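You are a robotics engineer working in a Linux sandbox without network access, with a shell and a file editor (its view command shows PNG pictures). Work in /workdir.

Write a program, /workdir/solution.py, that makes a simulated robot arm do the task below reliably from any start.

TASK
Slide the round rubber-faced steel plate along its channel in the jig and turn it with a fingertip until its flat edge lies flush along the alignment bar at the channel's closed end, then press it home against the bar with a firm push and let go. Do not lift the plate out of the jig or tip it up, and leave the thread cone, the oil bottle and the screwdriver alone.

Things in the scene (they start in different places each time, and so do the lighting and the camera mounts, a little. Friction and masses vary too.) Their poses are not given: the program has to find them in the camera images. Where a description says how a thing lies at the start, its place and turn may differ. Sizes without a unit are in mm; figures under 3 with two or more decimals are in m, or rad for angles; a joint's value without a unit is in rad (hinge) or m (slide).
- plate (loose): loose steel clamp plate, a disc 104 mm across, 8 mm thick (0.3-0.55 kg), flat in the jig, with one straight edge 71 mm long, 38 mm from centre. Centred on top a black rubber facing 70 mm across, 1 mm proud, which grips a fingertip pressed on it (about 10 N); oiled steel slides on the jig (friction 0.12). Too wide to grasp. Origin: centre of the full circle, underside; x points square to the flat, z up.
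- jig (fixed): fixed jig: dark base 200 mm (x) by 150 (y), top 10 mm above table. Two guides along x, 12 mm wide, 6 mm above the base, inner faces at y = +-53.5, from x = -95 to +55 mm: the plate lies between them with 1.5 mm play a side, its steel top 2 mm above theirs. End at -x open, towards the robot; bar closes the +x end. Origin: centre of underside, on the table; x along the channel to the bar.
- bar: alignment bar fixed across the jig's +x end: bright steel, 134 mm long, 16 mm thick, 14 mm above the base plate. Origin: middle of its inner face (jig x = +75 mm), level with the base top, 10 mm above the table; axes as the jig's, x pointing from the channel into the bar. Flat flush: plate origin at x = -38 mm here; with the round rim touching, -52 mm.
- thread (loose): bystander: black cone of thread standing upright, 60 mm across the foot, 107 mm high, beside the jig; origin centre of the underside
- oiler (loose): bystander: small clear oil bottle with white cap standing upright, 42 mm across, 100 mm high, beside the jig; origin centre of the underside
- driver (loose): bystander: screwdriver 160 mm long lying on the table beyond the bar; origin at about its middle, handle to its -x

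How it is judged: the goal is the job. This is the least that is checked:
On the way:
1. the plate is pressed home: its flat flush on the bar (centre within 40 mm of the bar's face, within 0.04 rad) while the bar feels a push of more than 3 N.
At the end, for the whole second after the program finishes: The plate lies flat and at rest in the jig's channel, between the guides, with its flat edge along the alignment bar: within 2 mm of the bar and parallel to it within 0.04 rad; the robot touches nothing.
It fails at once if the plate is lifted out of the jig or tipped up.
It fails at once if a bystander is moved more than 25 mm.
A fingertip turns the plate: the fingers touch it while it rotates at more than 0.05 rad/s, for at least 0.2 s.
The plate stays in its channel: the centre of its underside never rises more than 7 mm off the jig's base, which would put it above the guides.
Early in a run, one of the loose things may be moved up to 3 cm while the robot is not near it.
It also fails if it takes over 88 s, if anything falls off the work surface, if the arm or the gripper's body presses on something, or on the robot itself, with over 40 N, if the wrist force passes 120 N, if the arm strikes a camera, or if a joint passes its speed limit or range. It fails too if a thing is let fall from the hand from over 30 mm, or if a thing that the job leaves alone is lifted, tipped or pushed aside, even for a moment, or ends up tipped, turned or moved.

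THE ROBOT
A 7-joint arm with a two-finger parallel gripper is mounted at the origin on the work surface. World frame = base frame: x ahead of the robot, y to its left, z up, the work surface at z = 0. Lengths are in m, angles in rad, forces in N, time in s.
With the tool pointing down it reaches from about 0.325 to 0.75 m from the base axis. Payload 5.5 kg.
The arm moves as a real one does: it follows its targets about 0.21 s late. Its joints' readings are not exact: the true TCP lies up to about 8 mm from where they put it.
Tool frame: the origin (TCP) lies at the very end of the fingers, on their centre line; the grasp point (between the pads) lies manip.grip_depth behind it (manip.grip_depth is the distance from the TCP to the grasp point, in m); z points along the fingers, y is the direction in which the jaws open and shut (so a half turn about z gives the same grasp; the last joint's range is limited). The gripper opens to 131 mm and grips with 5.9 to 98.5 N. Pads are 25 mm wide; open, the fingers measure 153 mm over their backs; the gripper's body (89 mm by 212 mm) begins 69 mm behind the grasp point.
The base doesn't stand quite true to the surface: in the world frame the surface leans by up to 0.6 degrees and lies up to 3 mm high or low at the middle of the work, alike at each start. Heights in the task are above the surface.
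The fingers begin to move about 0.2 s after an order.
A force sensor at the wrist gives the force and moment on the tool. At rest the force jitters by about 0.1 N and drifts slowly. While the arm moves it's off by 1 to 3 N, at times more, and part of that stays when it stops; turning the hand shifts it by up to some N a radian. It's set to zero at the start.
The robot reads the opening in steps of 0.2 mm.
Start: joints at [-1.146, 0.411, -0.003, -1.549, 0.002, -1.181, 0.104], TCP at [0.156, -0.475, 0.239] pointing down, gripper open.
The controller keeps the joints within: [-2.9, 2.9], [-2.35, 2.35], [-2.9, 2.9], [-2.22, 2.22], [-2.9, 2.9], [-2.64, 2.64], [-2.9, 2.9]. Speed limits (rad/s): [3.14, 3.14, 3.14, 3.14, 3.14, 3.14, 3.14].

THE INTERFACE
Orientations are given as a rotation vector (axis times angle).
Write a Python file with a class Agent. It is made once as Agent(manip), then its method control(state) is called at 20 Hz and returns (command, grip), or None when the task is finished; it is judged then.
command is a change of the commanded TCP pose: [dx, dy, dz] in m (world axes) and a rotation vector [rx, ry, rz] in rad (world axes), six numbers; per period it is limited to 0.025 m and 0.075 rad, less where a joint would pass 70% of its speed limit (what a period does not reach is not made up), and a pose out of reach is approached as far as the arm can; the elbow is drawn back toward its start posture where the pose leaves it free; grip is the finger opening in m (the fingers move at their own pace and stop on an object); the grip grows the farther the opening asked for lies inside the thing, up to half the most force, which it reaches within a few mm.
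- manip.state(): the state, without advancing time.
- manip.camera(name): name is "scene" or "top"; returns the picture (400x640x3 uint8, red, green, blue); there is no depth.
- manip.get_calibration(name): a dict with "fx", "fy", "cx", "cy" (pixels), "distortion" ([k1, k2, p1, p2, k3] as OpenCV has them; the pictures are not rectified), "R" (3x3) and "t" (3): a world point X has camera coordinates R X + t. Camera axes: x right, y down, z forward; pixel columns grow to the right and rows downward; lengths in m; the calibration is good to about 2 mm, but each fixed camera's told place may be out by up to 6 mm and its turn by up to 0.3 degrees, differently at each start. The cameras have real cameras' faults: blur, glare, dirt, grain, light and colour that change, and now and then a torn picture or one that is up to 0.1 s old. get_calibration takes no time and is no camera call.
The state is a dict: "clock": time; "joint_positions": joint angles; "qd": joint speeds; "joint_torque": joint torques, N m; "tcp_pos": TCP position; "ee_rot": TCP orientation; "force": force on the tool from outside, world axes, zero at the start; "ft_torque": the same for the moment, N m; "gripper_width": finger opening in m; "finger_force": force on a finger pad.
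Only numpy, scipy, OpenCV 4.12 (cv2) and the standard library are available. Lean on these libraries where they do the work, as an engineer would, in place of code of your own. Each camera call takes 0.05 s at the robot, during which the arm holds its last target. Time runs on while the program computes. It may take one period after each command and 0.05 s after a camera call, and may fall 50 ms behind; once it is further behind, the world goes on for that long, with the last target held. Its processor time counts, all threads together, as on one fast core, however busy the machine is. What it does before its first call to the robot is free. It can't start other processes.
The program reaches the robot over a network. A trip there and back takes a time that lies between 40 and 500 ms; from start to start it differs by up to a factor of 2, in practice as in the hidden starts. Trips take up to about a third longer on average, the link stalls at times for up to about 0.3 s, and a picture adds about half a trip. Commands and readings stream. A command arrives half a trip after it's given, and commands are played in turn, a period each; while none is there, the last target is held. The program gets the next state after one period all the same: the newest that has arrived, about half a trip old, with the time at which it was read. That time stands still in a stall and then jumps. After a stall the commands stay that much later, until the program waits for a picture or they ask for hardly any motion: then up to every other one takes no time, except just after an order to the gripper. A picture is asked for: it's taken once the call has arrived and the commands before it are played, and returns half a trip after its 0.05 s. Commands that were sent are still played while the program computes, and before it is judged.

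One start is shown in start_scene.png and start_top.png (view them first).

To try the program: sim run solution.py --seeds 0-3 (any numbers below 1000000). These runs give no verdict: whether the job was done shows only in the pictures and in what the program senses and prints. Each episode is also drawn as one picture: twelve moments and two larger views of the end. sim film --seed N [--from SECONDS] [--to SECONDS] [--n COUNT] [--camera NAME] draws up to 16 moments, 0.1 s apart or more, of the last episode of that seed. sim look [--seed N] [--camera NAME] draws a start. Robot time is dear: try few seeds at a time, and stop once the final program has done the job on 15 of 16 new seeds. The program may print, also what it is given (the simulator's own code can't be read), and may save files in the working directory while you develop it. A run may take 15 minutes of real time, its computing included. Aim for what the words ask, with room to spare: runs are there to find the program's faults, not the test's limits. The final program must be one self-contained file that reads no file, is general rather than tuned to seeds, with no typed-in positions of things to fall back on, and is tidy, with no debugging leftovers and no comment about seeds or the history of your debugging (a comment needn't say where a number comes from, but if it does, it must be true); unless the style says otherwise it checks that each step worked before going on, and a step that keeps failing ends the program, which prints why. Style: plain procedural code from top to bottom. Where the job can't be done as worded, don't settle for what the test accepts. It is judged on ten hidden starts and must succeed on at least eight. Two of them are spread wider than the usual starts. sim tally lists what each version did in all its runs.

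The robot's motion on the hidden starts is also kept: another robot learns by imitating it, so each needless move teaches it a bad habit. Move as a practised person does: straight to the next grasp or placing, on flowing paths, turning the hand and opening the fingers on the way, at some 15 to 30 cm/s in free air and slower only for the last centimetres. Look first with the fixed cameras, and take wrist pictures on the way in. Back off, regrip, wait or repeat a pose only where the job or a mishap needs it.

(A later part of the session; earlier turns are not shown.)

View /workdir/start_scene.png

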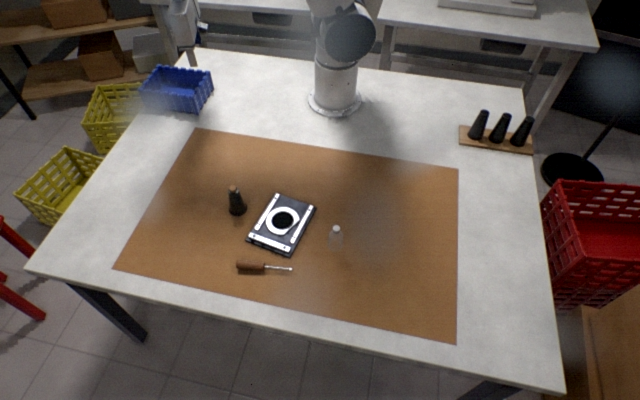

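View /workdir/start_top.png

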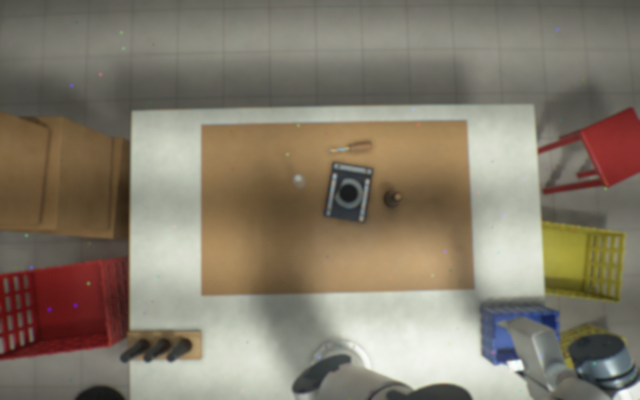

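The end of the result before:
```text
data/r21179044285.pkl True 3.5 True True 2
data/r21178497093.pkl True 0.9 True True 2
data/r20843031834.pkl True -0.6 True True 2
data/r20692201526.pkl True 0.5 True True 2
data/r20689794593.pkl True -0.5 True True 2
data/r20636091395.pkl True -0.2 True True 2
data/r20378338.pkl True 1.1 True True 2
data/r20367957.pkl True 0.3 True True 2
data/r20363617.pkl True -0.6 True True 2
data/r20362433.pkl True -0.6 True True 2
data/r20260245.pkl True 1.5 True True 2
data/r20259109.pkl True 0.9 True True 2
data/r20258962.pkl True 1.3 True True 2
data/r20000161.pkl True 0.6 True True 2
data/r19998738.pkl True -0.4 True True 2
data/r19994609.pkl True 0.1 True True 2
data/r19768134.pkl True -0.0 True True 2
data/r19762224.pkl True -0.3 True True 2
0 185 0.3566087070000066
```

```bash
cd /workdir; sim run solution.py --seeds 203,300-307 | grep -v -e printed -e drawn;  sim run solution.py --seeds 308-315 | grep -v -e printed; sim tally | tail -4
```

```text
seed 203: ran (21.68 s, 0.48 s of it while the program computed)
  peaks (forces smoothed over 0.04 s; joint_speed as a share of its limit): {'wrist_N': 51.3, 'joint_speed': 0.29}
    firm push felt: True; gap to the bar: 3.5 mm
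    firm push felt: True; gap to the bar: 3.6 mm
    done: the plate is home
seed 300: ran (16.76 s, 0.38 s of it while the program computed)
  peaks (forces smoothed over 0.04 s; joint_speed as a share of its limit): {'wrist_N': 42.05, 'joint_speed': 0.32}
    firm push felt: True; gap to the bar: 0.3 mm
    done: the plate is home
seed 301: ran (14.1 s, 0.41 s of it while the program computed)
  peaks (forces smoothed over 0.04 s; joint_speed as a share of its limit): {'wrist_N': 48.94, 'joint_speed': 0.28}
    firm push felt: True; gap to the bar: 0.3 mm
    done: the plate is home
seed 302: ran (14.81 s, 0.42 s of it while the program computed)
  peaks (forces smoothed over 0.04 s; joint_speed as a share of its limit): {'wrist_N': 47.29, 'joint_speed': 0.33}
    firm push felt: True; gap to the bar: -0.3 mm
    done: the plate is home
seed 303: ran (14.98 s, 0.4 s of it while the program computed)
  peaks (forces smoothed over 0.04 s; joint_speed as a share of its limit): {'wrist_N': 38.9, 'joint_speed': 0.28}
    firm push felt: True; gap to the bar: -0.8 mm
    done: the plate is home
seed 304: ran (14.28 s, 0.38 s of it while the program computed)
  peaks (forces smoothed over 0.04 s; joint_speed as a share of its limit): {'wrist_N': 35.63, 'joint_speed': 0.28}
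    firm push felt: True; gap to the bar: -0.2 mm
    done: the plate is home
seed 305: ran (16.73 s, 0.42 s of it while the program computed)
  peaks (forces smoothed over 0.04 s; joint_speed as a share of its limit): {'wrist_N': 44.0, 'joint_speed': 0.3}
    firm push felt: True; gap to the bar: 0.0 mm
    done: the plate is home
seed 306: ran (14.1 s, 0.45 s of it while the program computed)
  peaks (forces smoothed over 0.04 s; joint_speed as a share of its limit): {'wrist_N': 50.58, 'joint_speed': 0.28}
    firm push felt: True; gap to the bar: -0.3 mm
    done: the plate is home
seed 307: ran (14.01 s, 0.4 s of it while the program computed)
  peaks (forces smoothed over 0.04 s; joint_speed as a share of its limit): {'wrist_N': 45.12, 'joint_speed': 0.37}
    firm push felt: True; gap to the bar: 0.3 mm
    done: the plate is home
9 run
seed 308: ran (15.47 s, 0.45 s of it while the program computed)
  peaks (forces smoothed over 0.04 s; joint_speed as a share of its limit): {'wrist_N': 44.09, 'joint_speed': 0.31}
    firm push felt: True; gap to the bar: -0.2 mm
    done: the plate is home
seed 309: ran (13.25 s, 0.41 s of it while the program computed)
  peaks (forces smoothed over 0.04 s; joint_speed as a share of its limit): {'wrist_N': 45.82, 'joint_speed': 0.29}
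    firm push felt: True; gap to the bar: 0.1 mm
    done: the plate is home
seed 310: ran (16.81 s, 0.42 s of it while the program computed)
  peaks (forces smoothed over 0.04 s; joint_speed as a share of its limit): {'wrist_N': 46.84, 'joint_speed': 0.3}
    firm push felt: True; gap to the bar: -0.5 mm
    done: the plate is home
seed 311: ran (14.17 s, 0.42 s of it while the program computed)
  peaks (forces smoothed over 0.04 s; joint_speed as a share of its limit): {'wrist_N': 53.75, 'joint_speed': 0.29}
    firm push felt: True; gap to the bar: -0.7 mm
    done: the plate is home
seed 312: ran (21.07 s, 0.36 s of it while the program computed)
  peaks (forces smoothed over 0.04 s; joint_speed as a share of its limit): {'wrist_N': 61.35, 'joint_speed': 0.56}
    firm push felt: True; gap to the bar: -0.7 mm
    done: the plate is home
seed 313: ran (16.46 s, 0.36 s of it while the program computed)
  peaks (forces smoothed over 0.04 s; joint_speed as a share of its limit): {'wrist_N': 42.68, 'joint_speed': 0.31}
    firm push felt: True; gap to the bar: 0.3 mm
    done: the plate is home
seed 314: ran (15.58 s, 0.35 s of it while the program computed)
  peaks (forces smoothed over 0.04 s; joint_speed as a share of its limit): {'wrist_N': 55.78, 'joint_speed': 0.3}
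    firm push felt: True; gap to the bar: -0.2 mm
    done: the plate is home
seed 315: ran (16.54 s, 0.45 s of it while the program computed)
  peaks (forces smoothed over 0.04 s; joint_speed as a share of its limit): {'wrist_N': 47.21, 'joint_speed': 0.32}
    firm push felt: True; gap to the bar: -0.4 mm
    done: the plate is home
seed 308 drawn, picture: /workdir/pics/film_99_308.png
seed 309 drawn, picture: /workdir/pics/film_99_309.png
seed 310 drawn, picture: /workdir/pics/film_99_310.png
seed 311 drawn, picture: /workdir/pics/film_99_311.png
seed 312 drawn, picture: /workdir/pics/film_99_312.png
seed 313 drawn, picture: /workdir/pics/film_99_313.png
seed 314 drawn, picture: /workdir/pics/film_99_314.png
seed 315 drawn, picture: /workdir/pics/film_99_315.png
8 run
version 18, x.py: 1 runs, on seeds 103; peak wrist force 1 N, highest fall 0 mm, largest shift of a thing to be left alone 0 mm
version 19, solution.py: 9 runs, on seeds 103,200-207; peak wrist force 60 N, highest fall 0 mm, largest shift of a thing to be left alone 0 mm
version 20, x.py: 2 runs, on seeds 203,207; peak wrist force 58 N, highest fall 0 mm, largest shift of a thing to be left alone 0 mm
version 21, solution.py as it stands: 17 runs, on seeds 203,300-315; peak wrist force 61 N, highest fall 0 mm, largest shift of a thing to be left alone 0 mm
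```

View /workdir/pics/film_99_312.png

```bash
cd /workdir; python3 - <<'E'
import cv2,glob,numpy as np
T=[]
for s in range(300,316):
    im=cv2.imread(glob.glob('pics/film_*_%d.png'%s)[0])[-450:,600:]
    T.append(cv2.resize(im[150:330,170:410],None,fx=1.9,fy=1.9,interpolation=cv2.INTER_CUBIC))
cv2.imwrite('o.png',np.vstack([np.hstack(T[i:i+4]) for i in range(0,16,4)]))
E
sed -n '1,/--- planning/p' solution.py; sim tally | grep -vc 'alone 0 mm'
```

View /workdir/o.png

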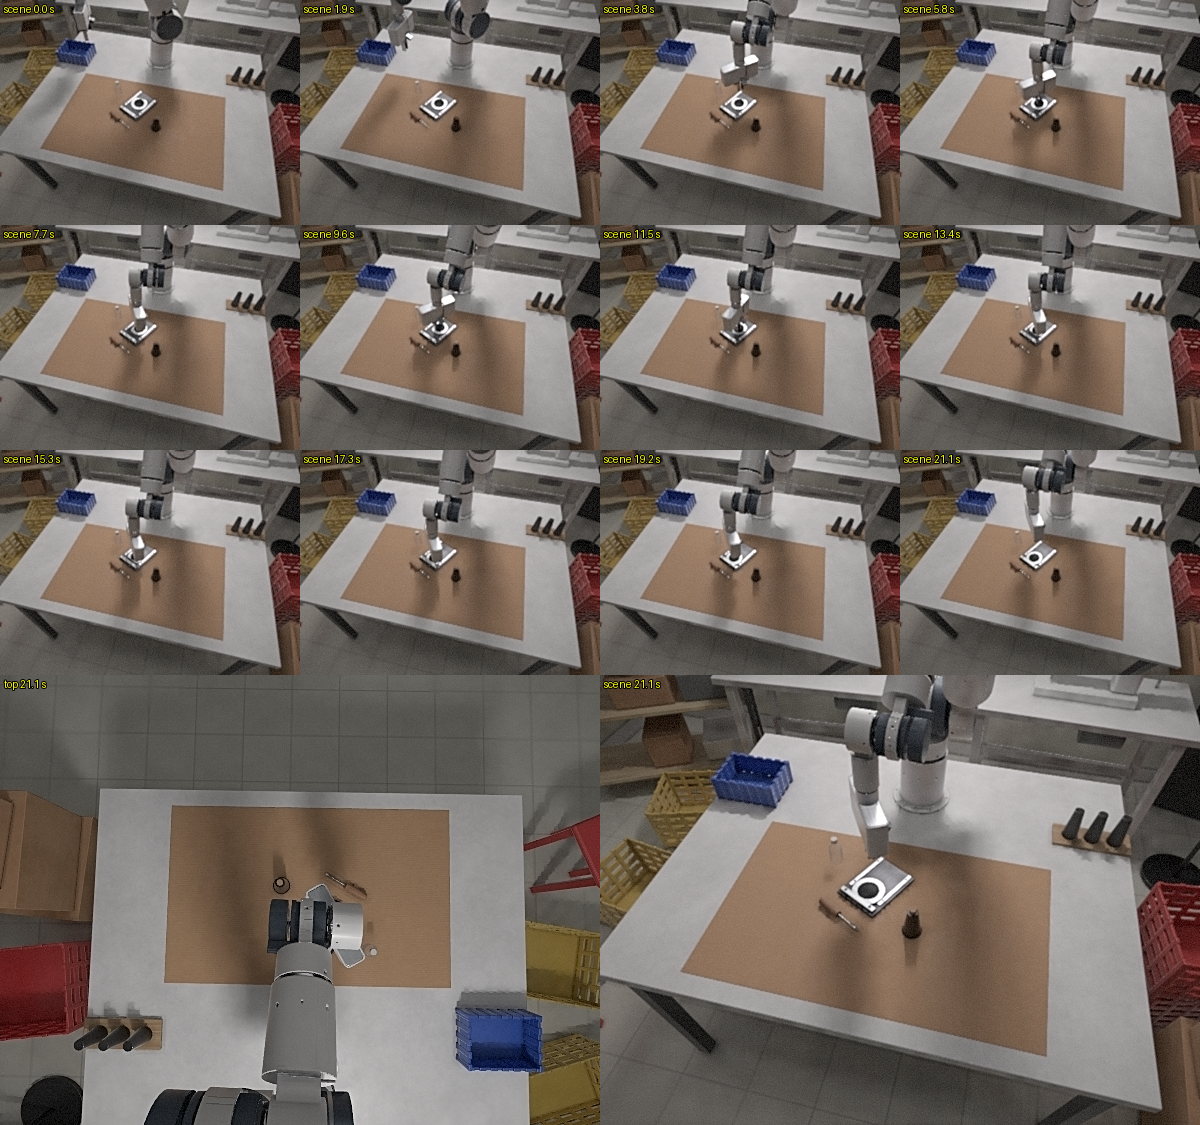

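```text
"""Turn the clamp plate in its jig by fingertip and press its flat home on the bar.

The fixed cameras find the jig, the plate and the two tall bystanders. The fingertips, a little
apart, press on the middle of the rubber; the wrist turns the plate while the arm slides it up
the channel; a last push through the rubber squares the flat on the bar. A picture checks it.

Units are m, rad, N and s. A jig pose is (x, y, yaw) in the world; the plate's centre and the
angle of its flat's normal are in the jig's frame. The motion routines are generators that yield
one command per control period.
"""
from types import SimpleNamespace

import cv2
import numpy as np
from scipy.optimize import least_squares
from scipy.spatial.transform import Rotation
from scipy.stats import circmean

# The things
RUBBER_Z = 0.019
RIM_ON_BAR_X = 0.023            # plate centre with the round rim on the bar
HOME_X = 0.037                  # plate centre with the flat on the bar
TOP_RADIUS = 0.015              # of the cone and the bottle, at the height of the gripper's body

# The robot
PERIOD = 0.05
START_TARGET = (0.156, -0.475, 0.239)           # the commanded TCP at the start
TCP_CORRECTION = np.array([-0.003, 0.0045])     # cancels the mean measured landing error
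SQUARE_LEAN = np.array([-0.007, 0.005])         # lean that is square to the measured surface
BODY_HALF = np.array([0.0445, 0.106])
BODY_ABOVE_TCP = 0.08
LEAST_REACH = 0.35
WRIST_RANGE = 2.55              # hand yaw either side of the arm's bearing
SENSOR_LEVER = 0.235            # wrist moment per newton of side force on the fingertips
STIFFNESS = 10e3                # of the arm pressing down
PRESS_SAG = 0.005               # outward tilt of the hand when it presses
CAMERA_DISAGREEMENT = 0.033     # the most by which the two cameras may differ on a place

# Moving in the air
AIR_SPEED = 0.25
AIR_TURN_RATE = 0.9
LOOK_HEIGHT = 0.15
LOOK_SETBACK = 0.05
HEIGHT_DOUBT = 0.008            # of the rubber, in the arm's readings
TOUCH_SPEED = 0.007

# Working the plate
FINGER_GAP = 0.02               # gives the fingertips leverage to turn the plate
FINGER_SETBACK = 0.004          # they end this far behind its centre, well clear of the bar
PRESS_FORCE = 17.0
PLATE_TURN_RATE = 0.7
SLIDE_SPEED = 0.03
GIVE_RATE = 0.002               # m/s per newton of load from a guide or the bar
SLIDING_DRAG = 0.18             # allowance for the plate's friction, per newton pressing on it
PUSH_SPEED = 0.008
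PUSH_TRAVEL = 0.008             # of the target once the bar is felt; the arm springs by as much
RELEASE_SPEED = 0.008
FIRM_PUSH = 5.0
HOME_GAP = 0.001                # the largest gap to the bar, as seen, that counts as home
ATTEMPTS = 4


class Failure(Exception):
    """A step that cannot be completed."""


# ---------------------------------------------------------------- geometry

def rot2(angle):
    return np.array([[np.cos(angle), -np.sin(angle)], [np.sin(angle), np.cos(angle)]])


def wrap(angle):
    return (angle + np.pi) % (2 * np.pi) - np.pi


def bearing(pos):
    return np.arctan2(pos[1], pos[0])


def to_world(pose, xy):
    return np.asarray(xy) @ rot2(pose[2]).T + pose[:2]


def to_local(pose, xy):
    return (np.asarray(xy) - pose[:2]) @ rot2(pose[2])


def depth_in_box(x, y, x0, x1, y0, y1):
    return np.minimum(np.minimum(x - x0, x1 - x), np.minimum(y - y0, y1 - y))


def ease(u):
    u = np.clip(u, 0.0, 1.0)
    return u * u * (3 - 2 * u)


# ---------------------------------------------------------------- cameras

def intrinsics(cal):
    return np.array([[cal["fx"], 0, cal["cx"]], [0, cal["fy"], cal["cy"]], [0, 0, 1]])


def project(cal, xy, z):
    """Pixels of the world points xy (..., 2) at height z."""
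    points = np.concatenate([xy, np.broadcast_to(z, xy.shape[:-1])[..., None]], -1)
    pixels, _ = cv2.projectPoints(points.reshape(-1, 3), cv2.Rodrigues(cal["R"])[0], cal["t"],
                                  intrinsics(cal), cal["distortion"])
    return pixels.reshape(xy.shape).astype(np.float32)


def plan_view(image, cal, grid, z):
    """The image resampled on a grid of world points at height z."""
    return cv2.remap(image, project(cal, grid, z), None, cv2.INTER_LINEAR,
                     borderMode=cv2.BORDER_REPLICATE)


def make_grid(xs, ys):
    return np.dstack(np.meshgrid(xs, ys, indexing="ij"))


def box_mask(view, pose, half, heights):
    """Pixels covered by an upright box centred on the pose."""
    corners = to_world(pose, np.array([[1, 1], [1, -1], [-1, -1], [-1, 1]]) * half)
    pixels = np.vstack([project(view.cal, corners, z) for z in heights])
    mask = np.zeros(view.image.shape[:2], np.uint8)
    cv2.fillConvexPoly(mask, cv2.convexHull(np.round(pixels).astype(np.int32)), 1)
    return mask > 0


def take_view(arm, name):
    """A picture, with its calibration and the pixels that the hand may hide."""
    view = SimpleNamespace(image=arm.manip.camera(name), cal=arm.manip.get_calibration(name))
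    hand, z = np.r_[arm.pos[:2], arm.yaw], arm.pos[2]
    view.hidden = (box_mask(view, hand, BODY_HALF + 0.01, (z + BODY_ABOVE_TCP - 0.01, z + 0.4))
                   | box_mask(view, hand, (0.03, 0.03), (z - 0.01, z + BODY_ABOVE_TCP)))
    return view


# ---------------------------------------------------------------- finding the jig and the plate

def band_pass(image, fine, coarse):
    image = image.astype(np.float32)
    return cv2.GaussianBlur(image, (0, 0), fine) - cv2.GaussianBlur(image, (0, 0), coarse)


def search_jig(views):
    """For each view, the jig poses to start a fit from, by matching its dark base and bright rails.

    The cameras' calibrations differ, so each view's own best match near the shared one is used too.
    """
    cell, half = 0.005, 23
    grid = make_grid(np.arange(0.2, 0.92, cell), np.arange(-0.5, 0.5, cell))
    maps = [band_pass(np.sqrt(plan_view(v.image, v.cal, grid, 0.016).mean(2)), 0.8, 3)
            for v in views]
    offsets = make_grid(*[np.arange(-half, half + 1) * cell] * 2)
    parts = ((-0.7, (-0.1, 0.1, -1, 0.075)), (1.0, (-0.095, 0.055, 0.0535, 0.0655)),
             (1.0, (0.075, 0.091, -1, 0.067)), (0.25, (-0.08, 0.06, -1, 0.05)))
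    yaws, scores = np.arange(-1.3, 1.31, 0.1), []
    for yaw in yaws:
        x, y = np.moveaxis(offsets @ rot2(yaw), -1, 0)
        template = band_pass(sum(shade * np.tanh(depth_in_box(x, abs(y), *box) / 0.004)
                                 for shade, box in parts), 0.8, 3)
        scores.append([cv2.matchTemplate(m, template, cv2.TM_CCOEFF_NORMED) for m in maps])
    scores, places = np.swapaxes(scores, 0, 1).clip(0) ** 2, grid[half:-half, half:-half]

    def best(score):
        k, i, j = np.unravel_index(score.argmax(), score.shape)
        return np.r_[places[i, j], yaws[k]]

    shared = best(scores.sum(0))
    near = ((np.linalg.norm(places - shared[:2], axis=-1) < CAMERA_DISAGREEMENT)
            & (abs(yaws - shared[2]) < 0.15)[:, None, None])
    # The bar's top and side can be mistaken for each other, hence the shifts along the channel.
    return [[np.r_[to_world(pose, [shift, 0.0]), pose[2]]
             for pose in (best(score * near), shared) for shift in (0.0, -0.01, 0.01)]
            for score in scores]


def jig_pixels(view, jig):
    """One row per visible pixel round the jig: its ray's foot and slope, and its brightness."""
    rows, cols = np.nonzero(box_mask(view, jig, (0.111, 0.085), (0.008,)) & ~view.hidden)
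    if len(rows) < 500:
        raise Failure("the jig is out of sight")
    cal = view.cal
    normal = cv2.undistortPoints(np.c_[cols, rows][:, None].astype(float), intrinsics(cal),
                                 cal["distortion"])[:, 0]
    rays = np.c_[normal, np.ones(len(rows))] @ cal["R"]
    eye = -cal["R"].T @ cal["t"]
    slope = rays[:, :2] / rays[:, 2:]
    return np.c_[eye[:2] - slope * eye[2], slope, view.image[rows, cols].mean(1)]


def model_error(model, pixels):
    """Brightness error of a drawing of jig and plate, each face given its best-fitting shade.

    The model is the jig pose, the plate's centre and angle, and the blur of the edges.
    """
    jig, (px, py, angle), blur = model[:3], model[3:6], model[6]
    foot, slope = to_local(jig, pixels[:, :2]).T.copy(), (pixels[:, 2:4] @ rot2(jig[2])).T.copy()

    def box(z, *limits):
        return depth_in_box(*(foot + z * slope), *limits)

    def disc(z, radius):
        x, y = foot + z * slope - [[px], [py]]
        return np.minimum(radius - np.sqrt(x * x + y * y),
                          0.038 - x * np.cos(angle) - y * np.sin(angle))

    base, bar = (-0.1, 0.1, -0.075, 0.075), (0.075, 0.091, -0.067, 0.067)
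    base_top, bar_top = box(0.01, *base), box(0.024, *bar)
    plate_top, plate_foot = (np.minimum(disc(z, 0.052), -bar_top) for z in (0.018, 0.01))
    faces = np.tanh(np.array([
        base_top, np.maximum(base_top, box(0.0, *base)),
        bar_top, np.maximum(bar_top, box(0.01, *bar)),
        plate_top, np.maximum(plate_top, plate_foot), disc(RUBBER_Z, 0.035),
        box(0.016, -0.095, 0.055, 0.0535, 0.0655), box(0.016, -0.095, 0.055, -0.0655, -0.0535),
    ]) / blur)
    basis = np.vstack([faces, np.ones(len(pixels)), 10 * foot, 10 * foot * faces[0]])
    shades = np.linalg.solve(basis @ basis.T + 0.01 * np.eye(len(basis)), basis @ pixels[:, 4])
    return shades @ basis - pixels[:, 4]


def model_cost(model, pixels):
    return np.sum(model_error(model, pixels) ** 2)


def refine(model, pixels, free):
    """Least-squares fit of a slice of the model's numbers."""
    scale = np.diag([0.002, 0.002, 0.02, 0.002, 0.002, 0.05, 0.0005])[free]
    fit = least_squares(lambda u: model_error(model + u @ scale, pixels), np.zeros(len(scale)),
                        max_nfev=8, xtol=1e-2, ftol=2e-3)
    return model + fit.x @ scale


def best_along(model, pixels, index, values):
    """The model with one of its numbers set to the best of the given values."""
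    trials = np.tile(model, (len(values), 1))
    trials[:, index] = values
    return min(trials, key=lambda trial: model_cost(trial, pixels))


def flat_is_clear(model, pixels):
    """Whether the fitted angle explains the plate's pixels much better than any other."""
    places = to_local(model[:3], pixels[:, :2] + RUBBER_Z * pixels[:, 2:4])
    pixels = pixels[np.linalg.norm(places - model[3:5], axis=1) < 0.065]
    rival = best_along(model, pixels, 5, model[5] + np.linspace(0.8, 2 * np.pi - 0.8, 10))
    return model_cost(rival, pixels) > 1.3 * model_cost(model, pixels)


def fit_view(view, jigs):
    """Jig pose, plate centre and plate angle in one view; the angle is None if glare hides it.

    Several jig poses are starts for finding the jig; a single one is taken as known.
    """
    first = 3 if len(jigs) == 1 else 0
    pixels = jig_pixels(view, jigs[0])
    models = []
    for jig in np.unique(jigs, axis=0):
        model = np.r_[jig, 0.0, 0.0, 0.0, 0.005]
        model = best_along(model, pixels[::3], 3, np.arange(-0.08, 0.041, 0.01))
        models.append(refine(model, pixels[::3], slice(first, 5)))
    model = min(models, key=lambda model: model_cost(model, pixels))
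    pixels = jig_pixels(view, model[:3])
    model[6] = 0.004
    model = best_along(model, pixels[::2], 5, np.arange(-np.pi, np.pi, np.pi / 8))
    model = refine(model, pixels, slice(first, 7))
    misfit = model_error(model, pixels).std() / pixels[:, 4].std()
    if model[3] > HOME_X - 0.005:
        angle = 0.0     # this near home the bar hides the flat, and the angle can only be small
    else:
        angle = wrap(model[5]) if flat_is_clear(model, pixels) else None
    return SimpleNamespace(jig=model[:3], centre=model[3:5], angle=angle,
                           good=misfit < 0.6 and abs(model[4]) < 0.02)


def gap_to_bar(view, fit):
    """Distance of the plate from home, from a fit of the rubber disc alone.

    The bar hides the flat, but any skew shows as a gap: 0.04 rad holds the plate 1.4 mm off.
    """
    pixels = jig_pixels(view, fit.jig)
    places = to_local(fit.jig, pixels[:, :2] + RUBBER_Z * pixels[:, 2:4])
    near = np.linalg.norm(places - fit.centre, axis=1) < 0.043
    places, brightness = places[near], pixels[near, 4]
    shading = np.c_[np.ones(len(places)), places]

    def error(disc):
        centre, radius, blur = disc[:2], disc[2], disc[3]
        edge = np.tanh((radius - np.linalg.norm(places - centre, axis=1)) / blur)
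        basis = np.c_[shading, shading * edge[:, None]]
        return basis @ np.linalg.lstsq(basis, brightness, rcond=None)[0] - brightness

    # The radius is left free because glare from the steel eats into the black disc.
    disc = least_squares(error, np.r_[fit.centre, 0.035, 0.003], x_scale=0.001, max_nfev=20).x
    return HOME_X - disc[0]


def same_plate(a, b, distance=0.004):
    """Whether two readings of the plate agree, as far as they go."""
    return (np.linalg.norm(a.centre - b.centre) < distance
            and (a.angle is None or b.angle is None or abs(wrap(a.angle - b.angle)) < 0.25))


# ---------------------------------------------------------------- finding the bystanders

def bystander_scores(view, grid, cell):
    """How much each grid point looks like the foot of the black cone, and of the white cap."""
    def contrast(channel):
        return np.log((channel + 10.0) / (cv2.medianBlur(channel, 41) + 10.0)).astype(np.float32)

    def disc_mean(image, z, radius):
        size = 2 * round(radius / cell) + 1
        disc = cv2.getStructuringElement(cv2.MORPH_ELLIPSE, (size, size))
        return cv2.filter2D(plan_view(image, view.cal, grid, z), -1, disc / disc.sum())

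    dark = np.clip(-1.2 * contrast(view.image[..., 0].copy()), 0, 1) ** 2 * ~view.hidden
    white = contrast(view.image[..., 2].copy()) * ~view.hidden
    cone = (disc_mean(dark, 0.004, 0.028) - disc_mean(dark, 0.004, 0.044)
            + 0.25 * disc_mean(dark, 0.04, 0.02) + 0.25 * disc_mean(dark, 0.075, 0.016))
    cap = disc_mean(white, 0.094, 0.009) - disc_mean(white, 0.094, 0.024)
    return np.array([cone, cap])


def find_bystanders(views, jigs, earlier=None):
    """Places, in the jig's frame, of the tall bystanders seen beside it, by name.

    Given earlier places, each is sought only as far from its own as it may have been moved.
    """
    cell = 0.004
    grid = make_grid(np.arange(-0.24, 0.18, cell), np.arange(-0.28, 0.28, cell))
    scores = np.mean([bystander_scores(view, to_world(jig, grid), cell)
                      for view, jig in zip(views, jigs)], 0)
    scores[:, abs(grid[..., 1]) < 0.095] = 0
    places = {}
    for name, score, least in zip(("cone", "bottle"), scores, (0.25, 0.12)):
        if earlier and name in earlier:
            score[np.linalg.norm(grid - earlier[name], axis=-1) > 0.042] = 0
        if score.max() > least:
            places[name] = grid.reshape(-1, 2)[score.argmax()]
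    return places


def update_bystanders(view, world):
    """Take from a scene view the place of each bystander that the hand does not hide."""
    places = find_bystanders([view], [world.seen_jig["scene"]], world.bystanders)
    for name in places.keys() & world.bystanders.keys():
        foot = np.r_[to_world(world.seen_jig["scene"], world.bystanders[name]), 0.0]
        if not view.hidden[box_mask(view, foot, (0.01, 0.01), (0.0, 0.1))].any():
            world.bystanders[name] = places[name]


# ---------------------------------------------------------------- looking

def survey(arm):
    """Find everything with both cameras, before the arm gets in their way."""
    for tries_left in (3, 2, 1, 0):
        views = [take_view(arm, "scene"), take_view(arm, "top")]
        side, top = map(fit_view, views, search_jig(views))
        clear = [fit for fit in (side, top) if fit.good and fit.angle is not None]
        apart = np.linalg.norm(to_world(side.jig, side.centre) - to_world(top.jig, top.centre))
        if not clear or apart > CAMERA_DISAGREEMENT:
            continue
        if not same_plate(clear[0], clear[-1], 0.008):
            if tries_left:
                continue
            clear = [top]

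        # The sharper scene camera counts double, unless glare has spoilt its view of the steel.
        centre = (2 * clear[0].centre + clear[-1].centre) / 3
        angle = circmean([fit.angle for fit in clear], np.pi, -np.pi)
        jigs = [np.r_[to_world(fit.jig, fit.centre - centre), fit.jig[2]] for fit in (side, top)]
        bystanders = find_bystanders(views, jigs)
        if tries_left and len(bystanders) < 2:
            continue
        world = SimpleNamespace(jig=0.4 * jigs[0] + 0.6 * jigs[1] + np.r_[TCP_CORRECTION, 0.0],
                                seen_jig={"scene": jigs[0], "top": jigs[1]},
                                centre=centre, angle=angle, bystanders=bystanders)
        update_bystanders(views[0], world)
        return world
    raise Failure("the two cameras do not agree on the jig and the plate")


def look_again(arm, world, name, expected):
    """A view and its reading of the plate. A surprise has to show in a second picture too."""
    for _ in range(5):
        view = take_view(arm, name)
        fit = fit_view(view, [world.seen_jig[name]])
        if fit.good:
            if same_plate(fit, expected):
                return view, fit
            expected = fit
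    raise Failure(f"the {name} camera gives no steady view of the plate")


# ---------------------------------------------------------------- planning the turn
1
```

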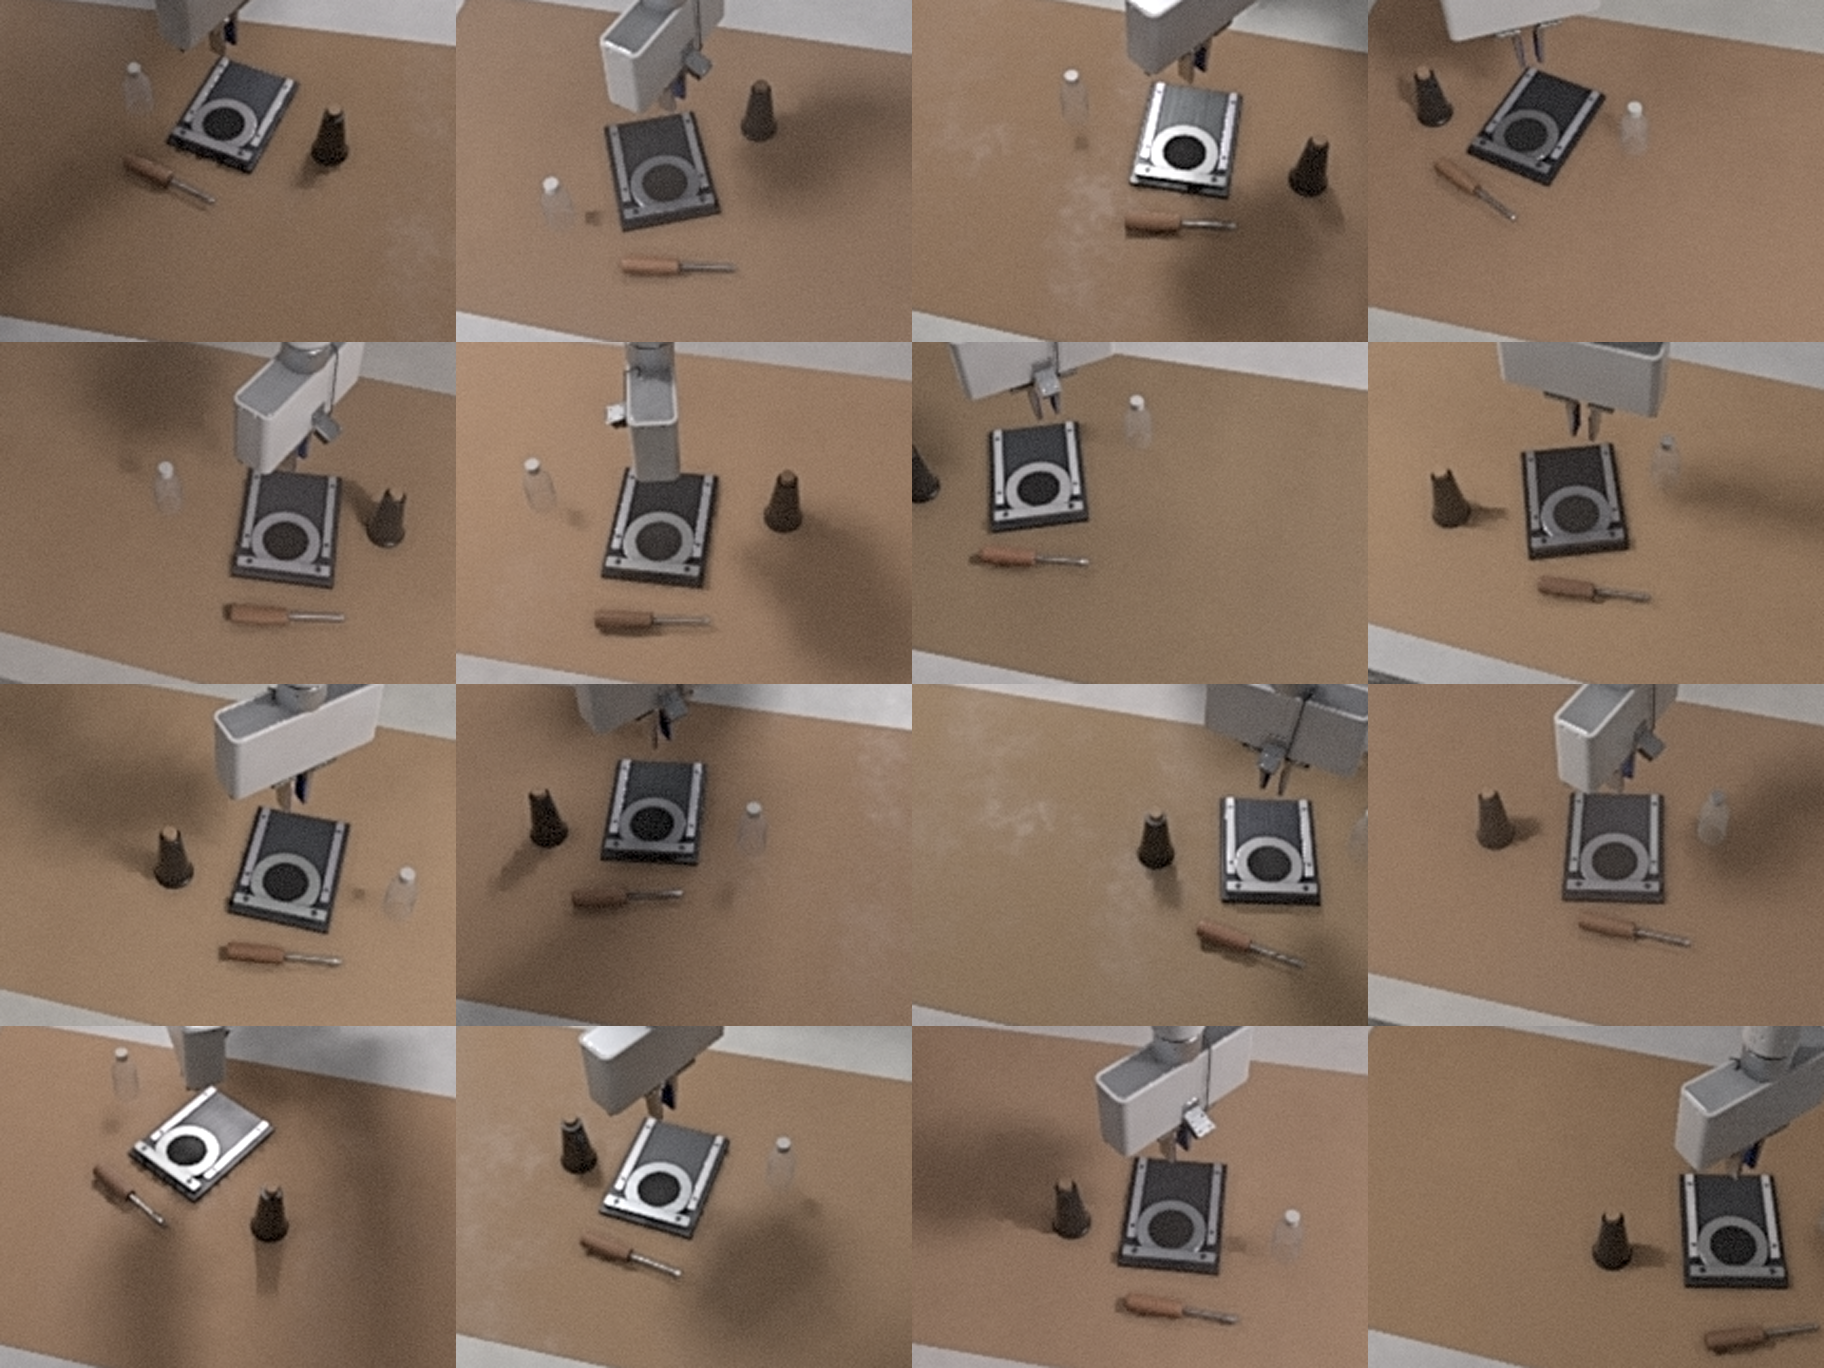

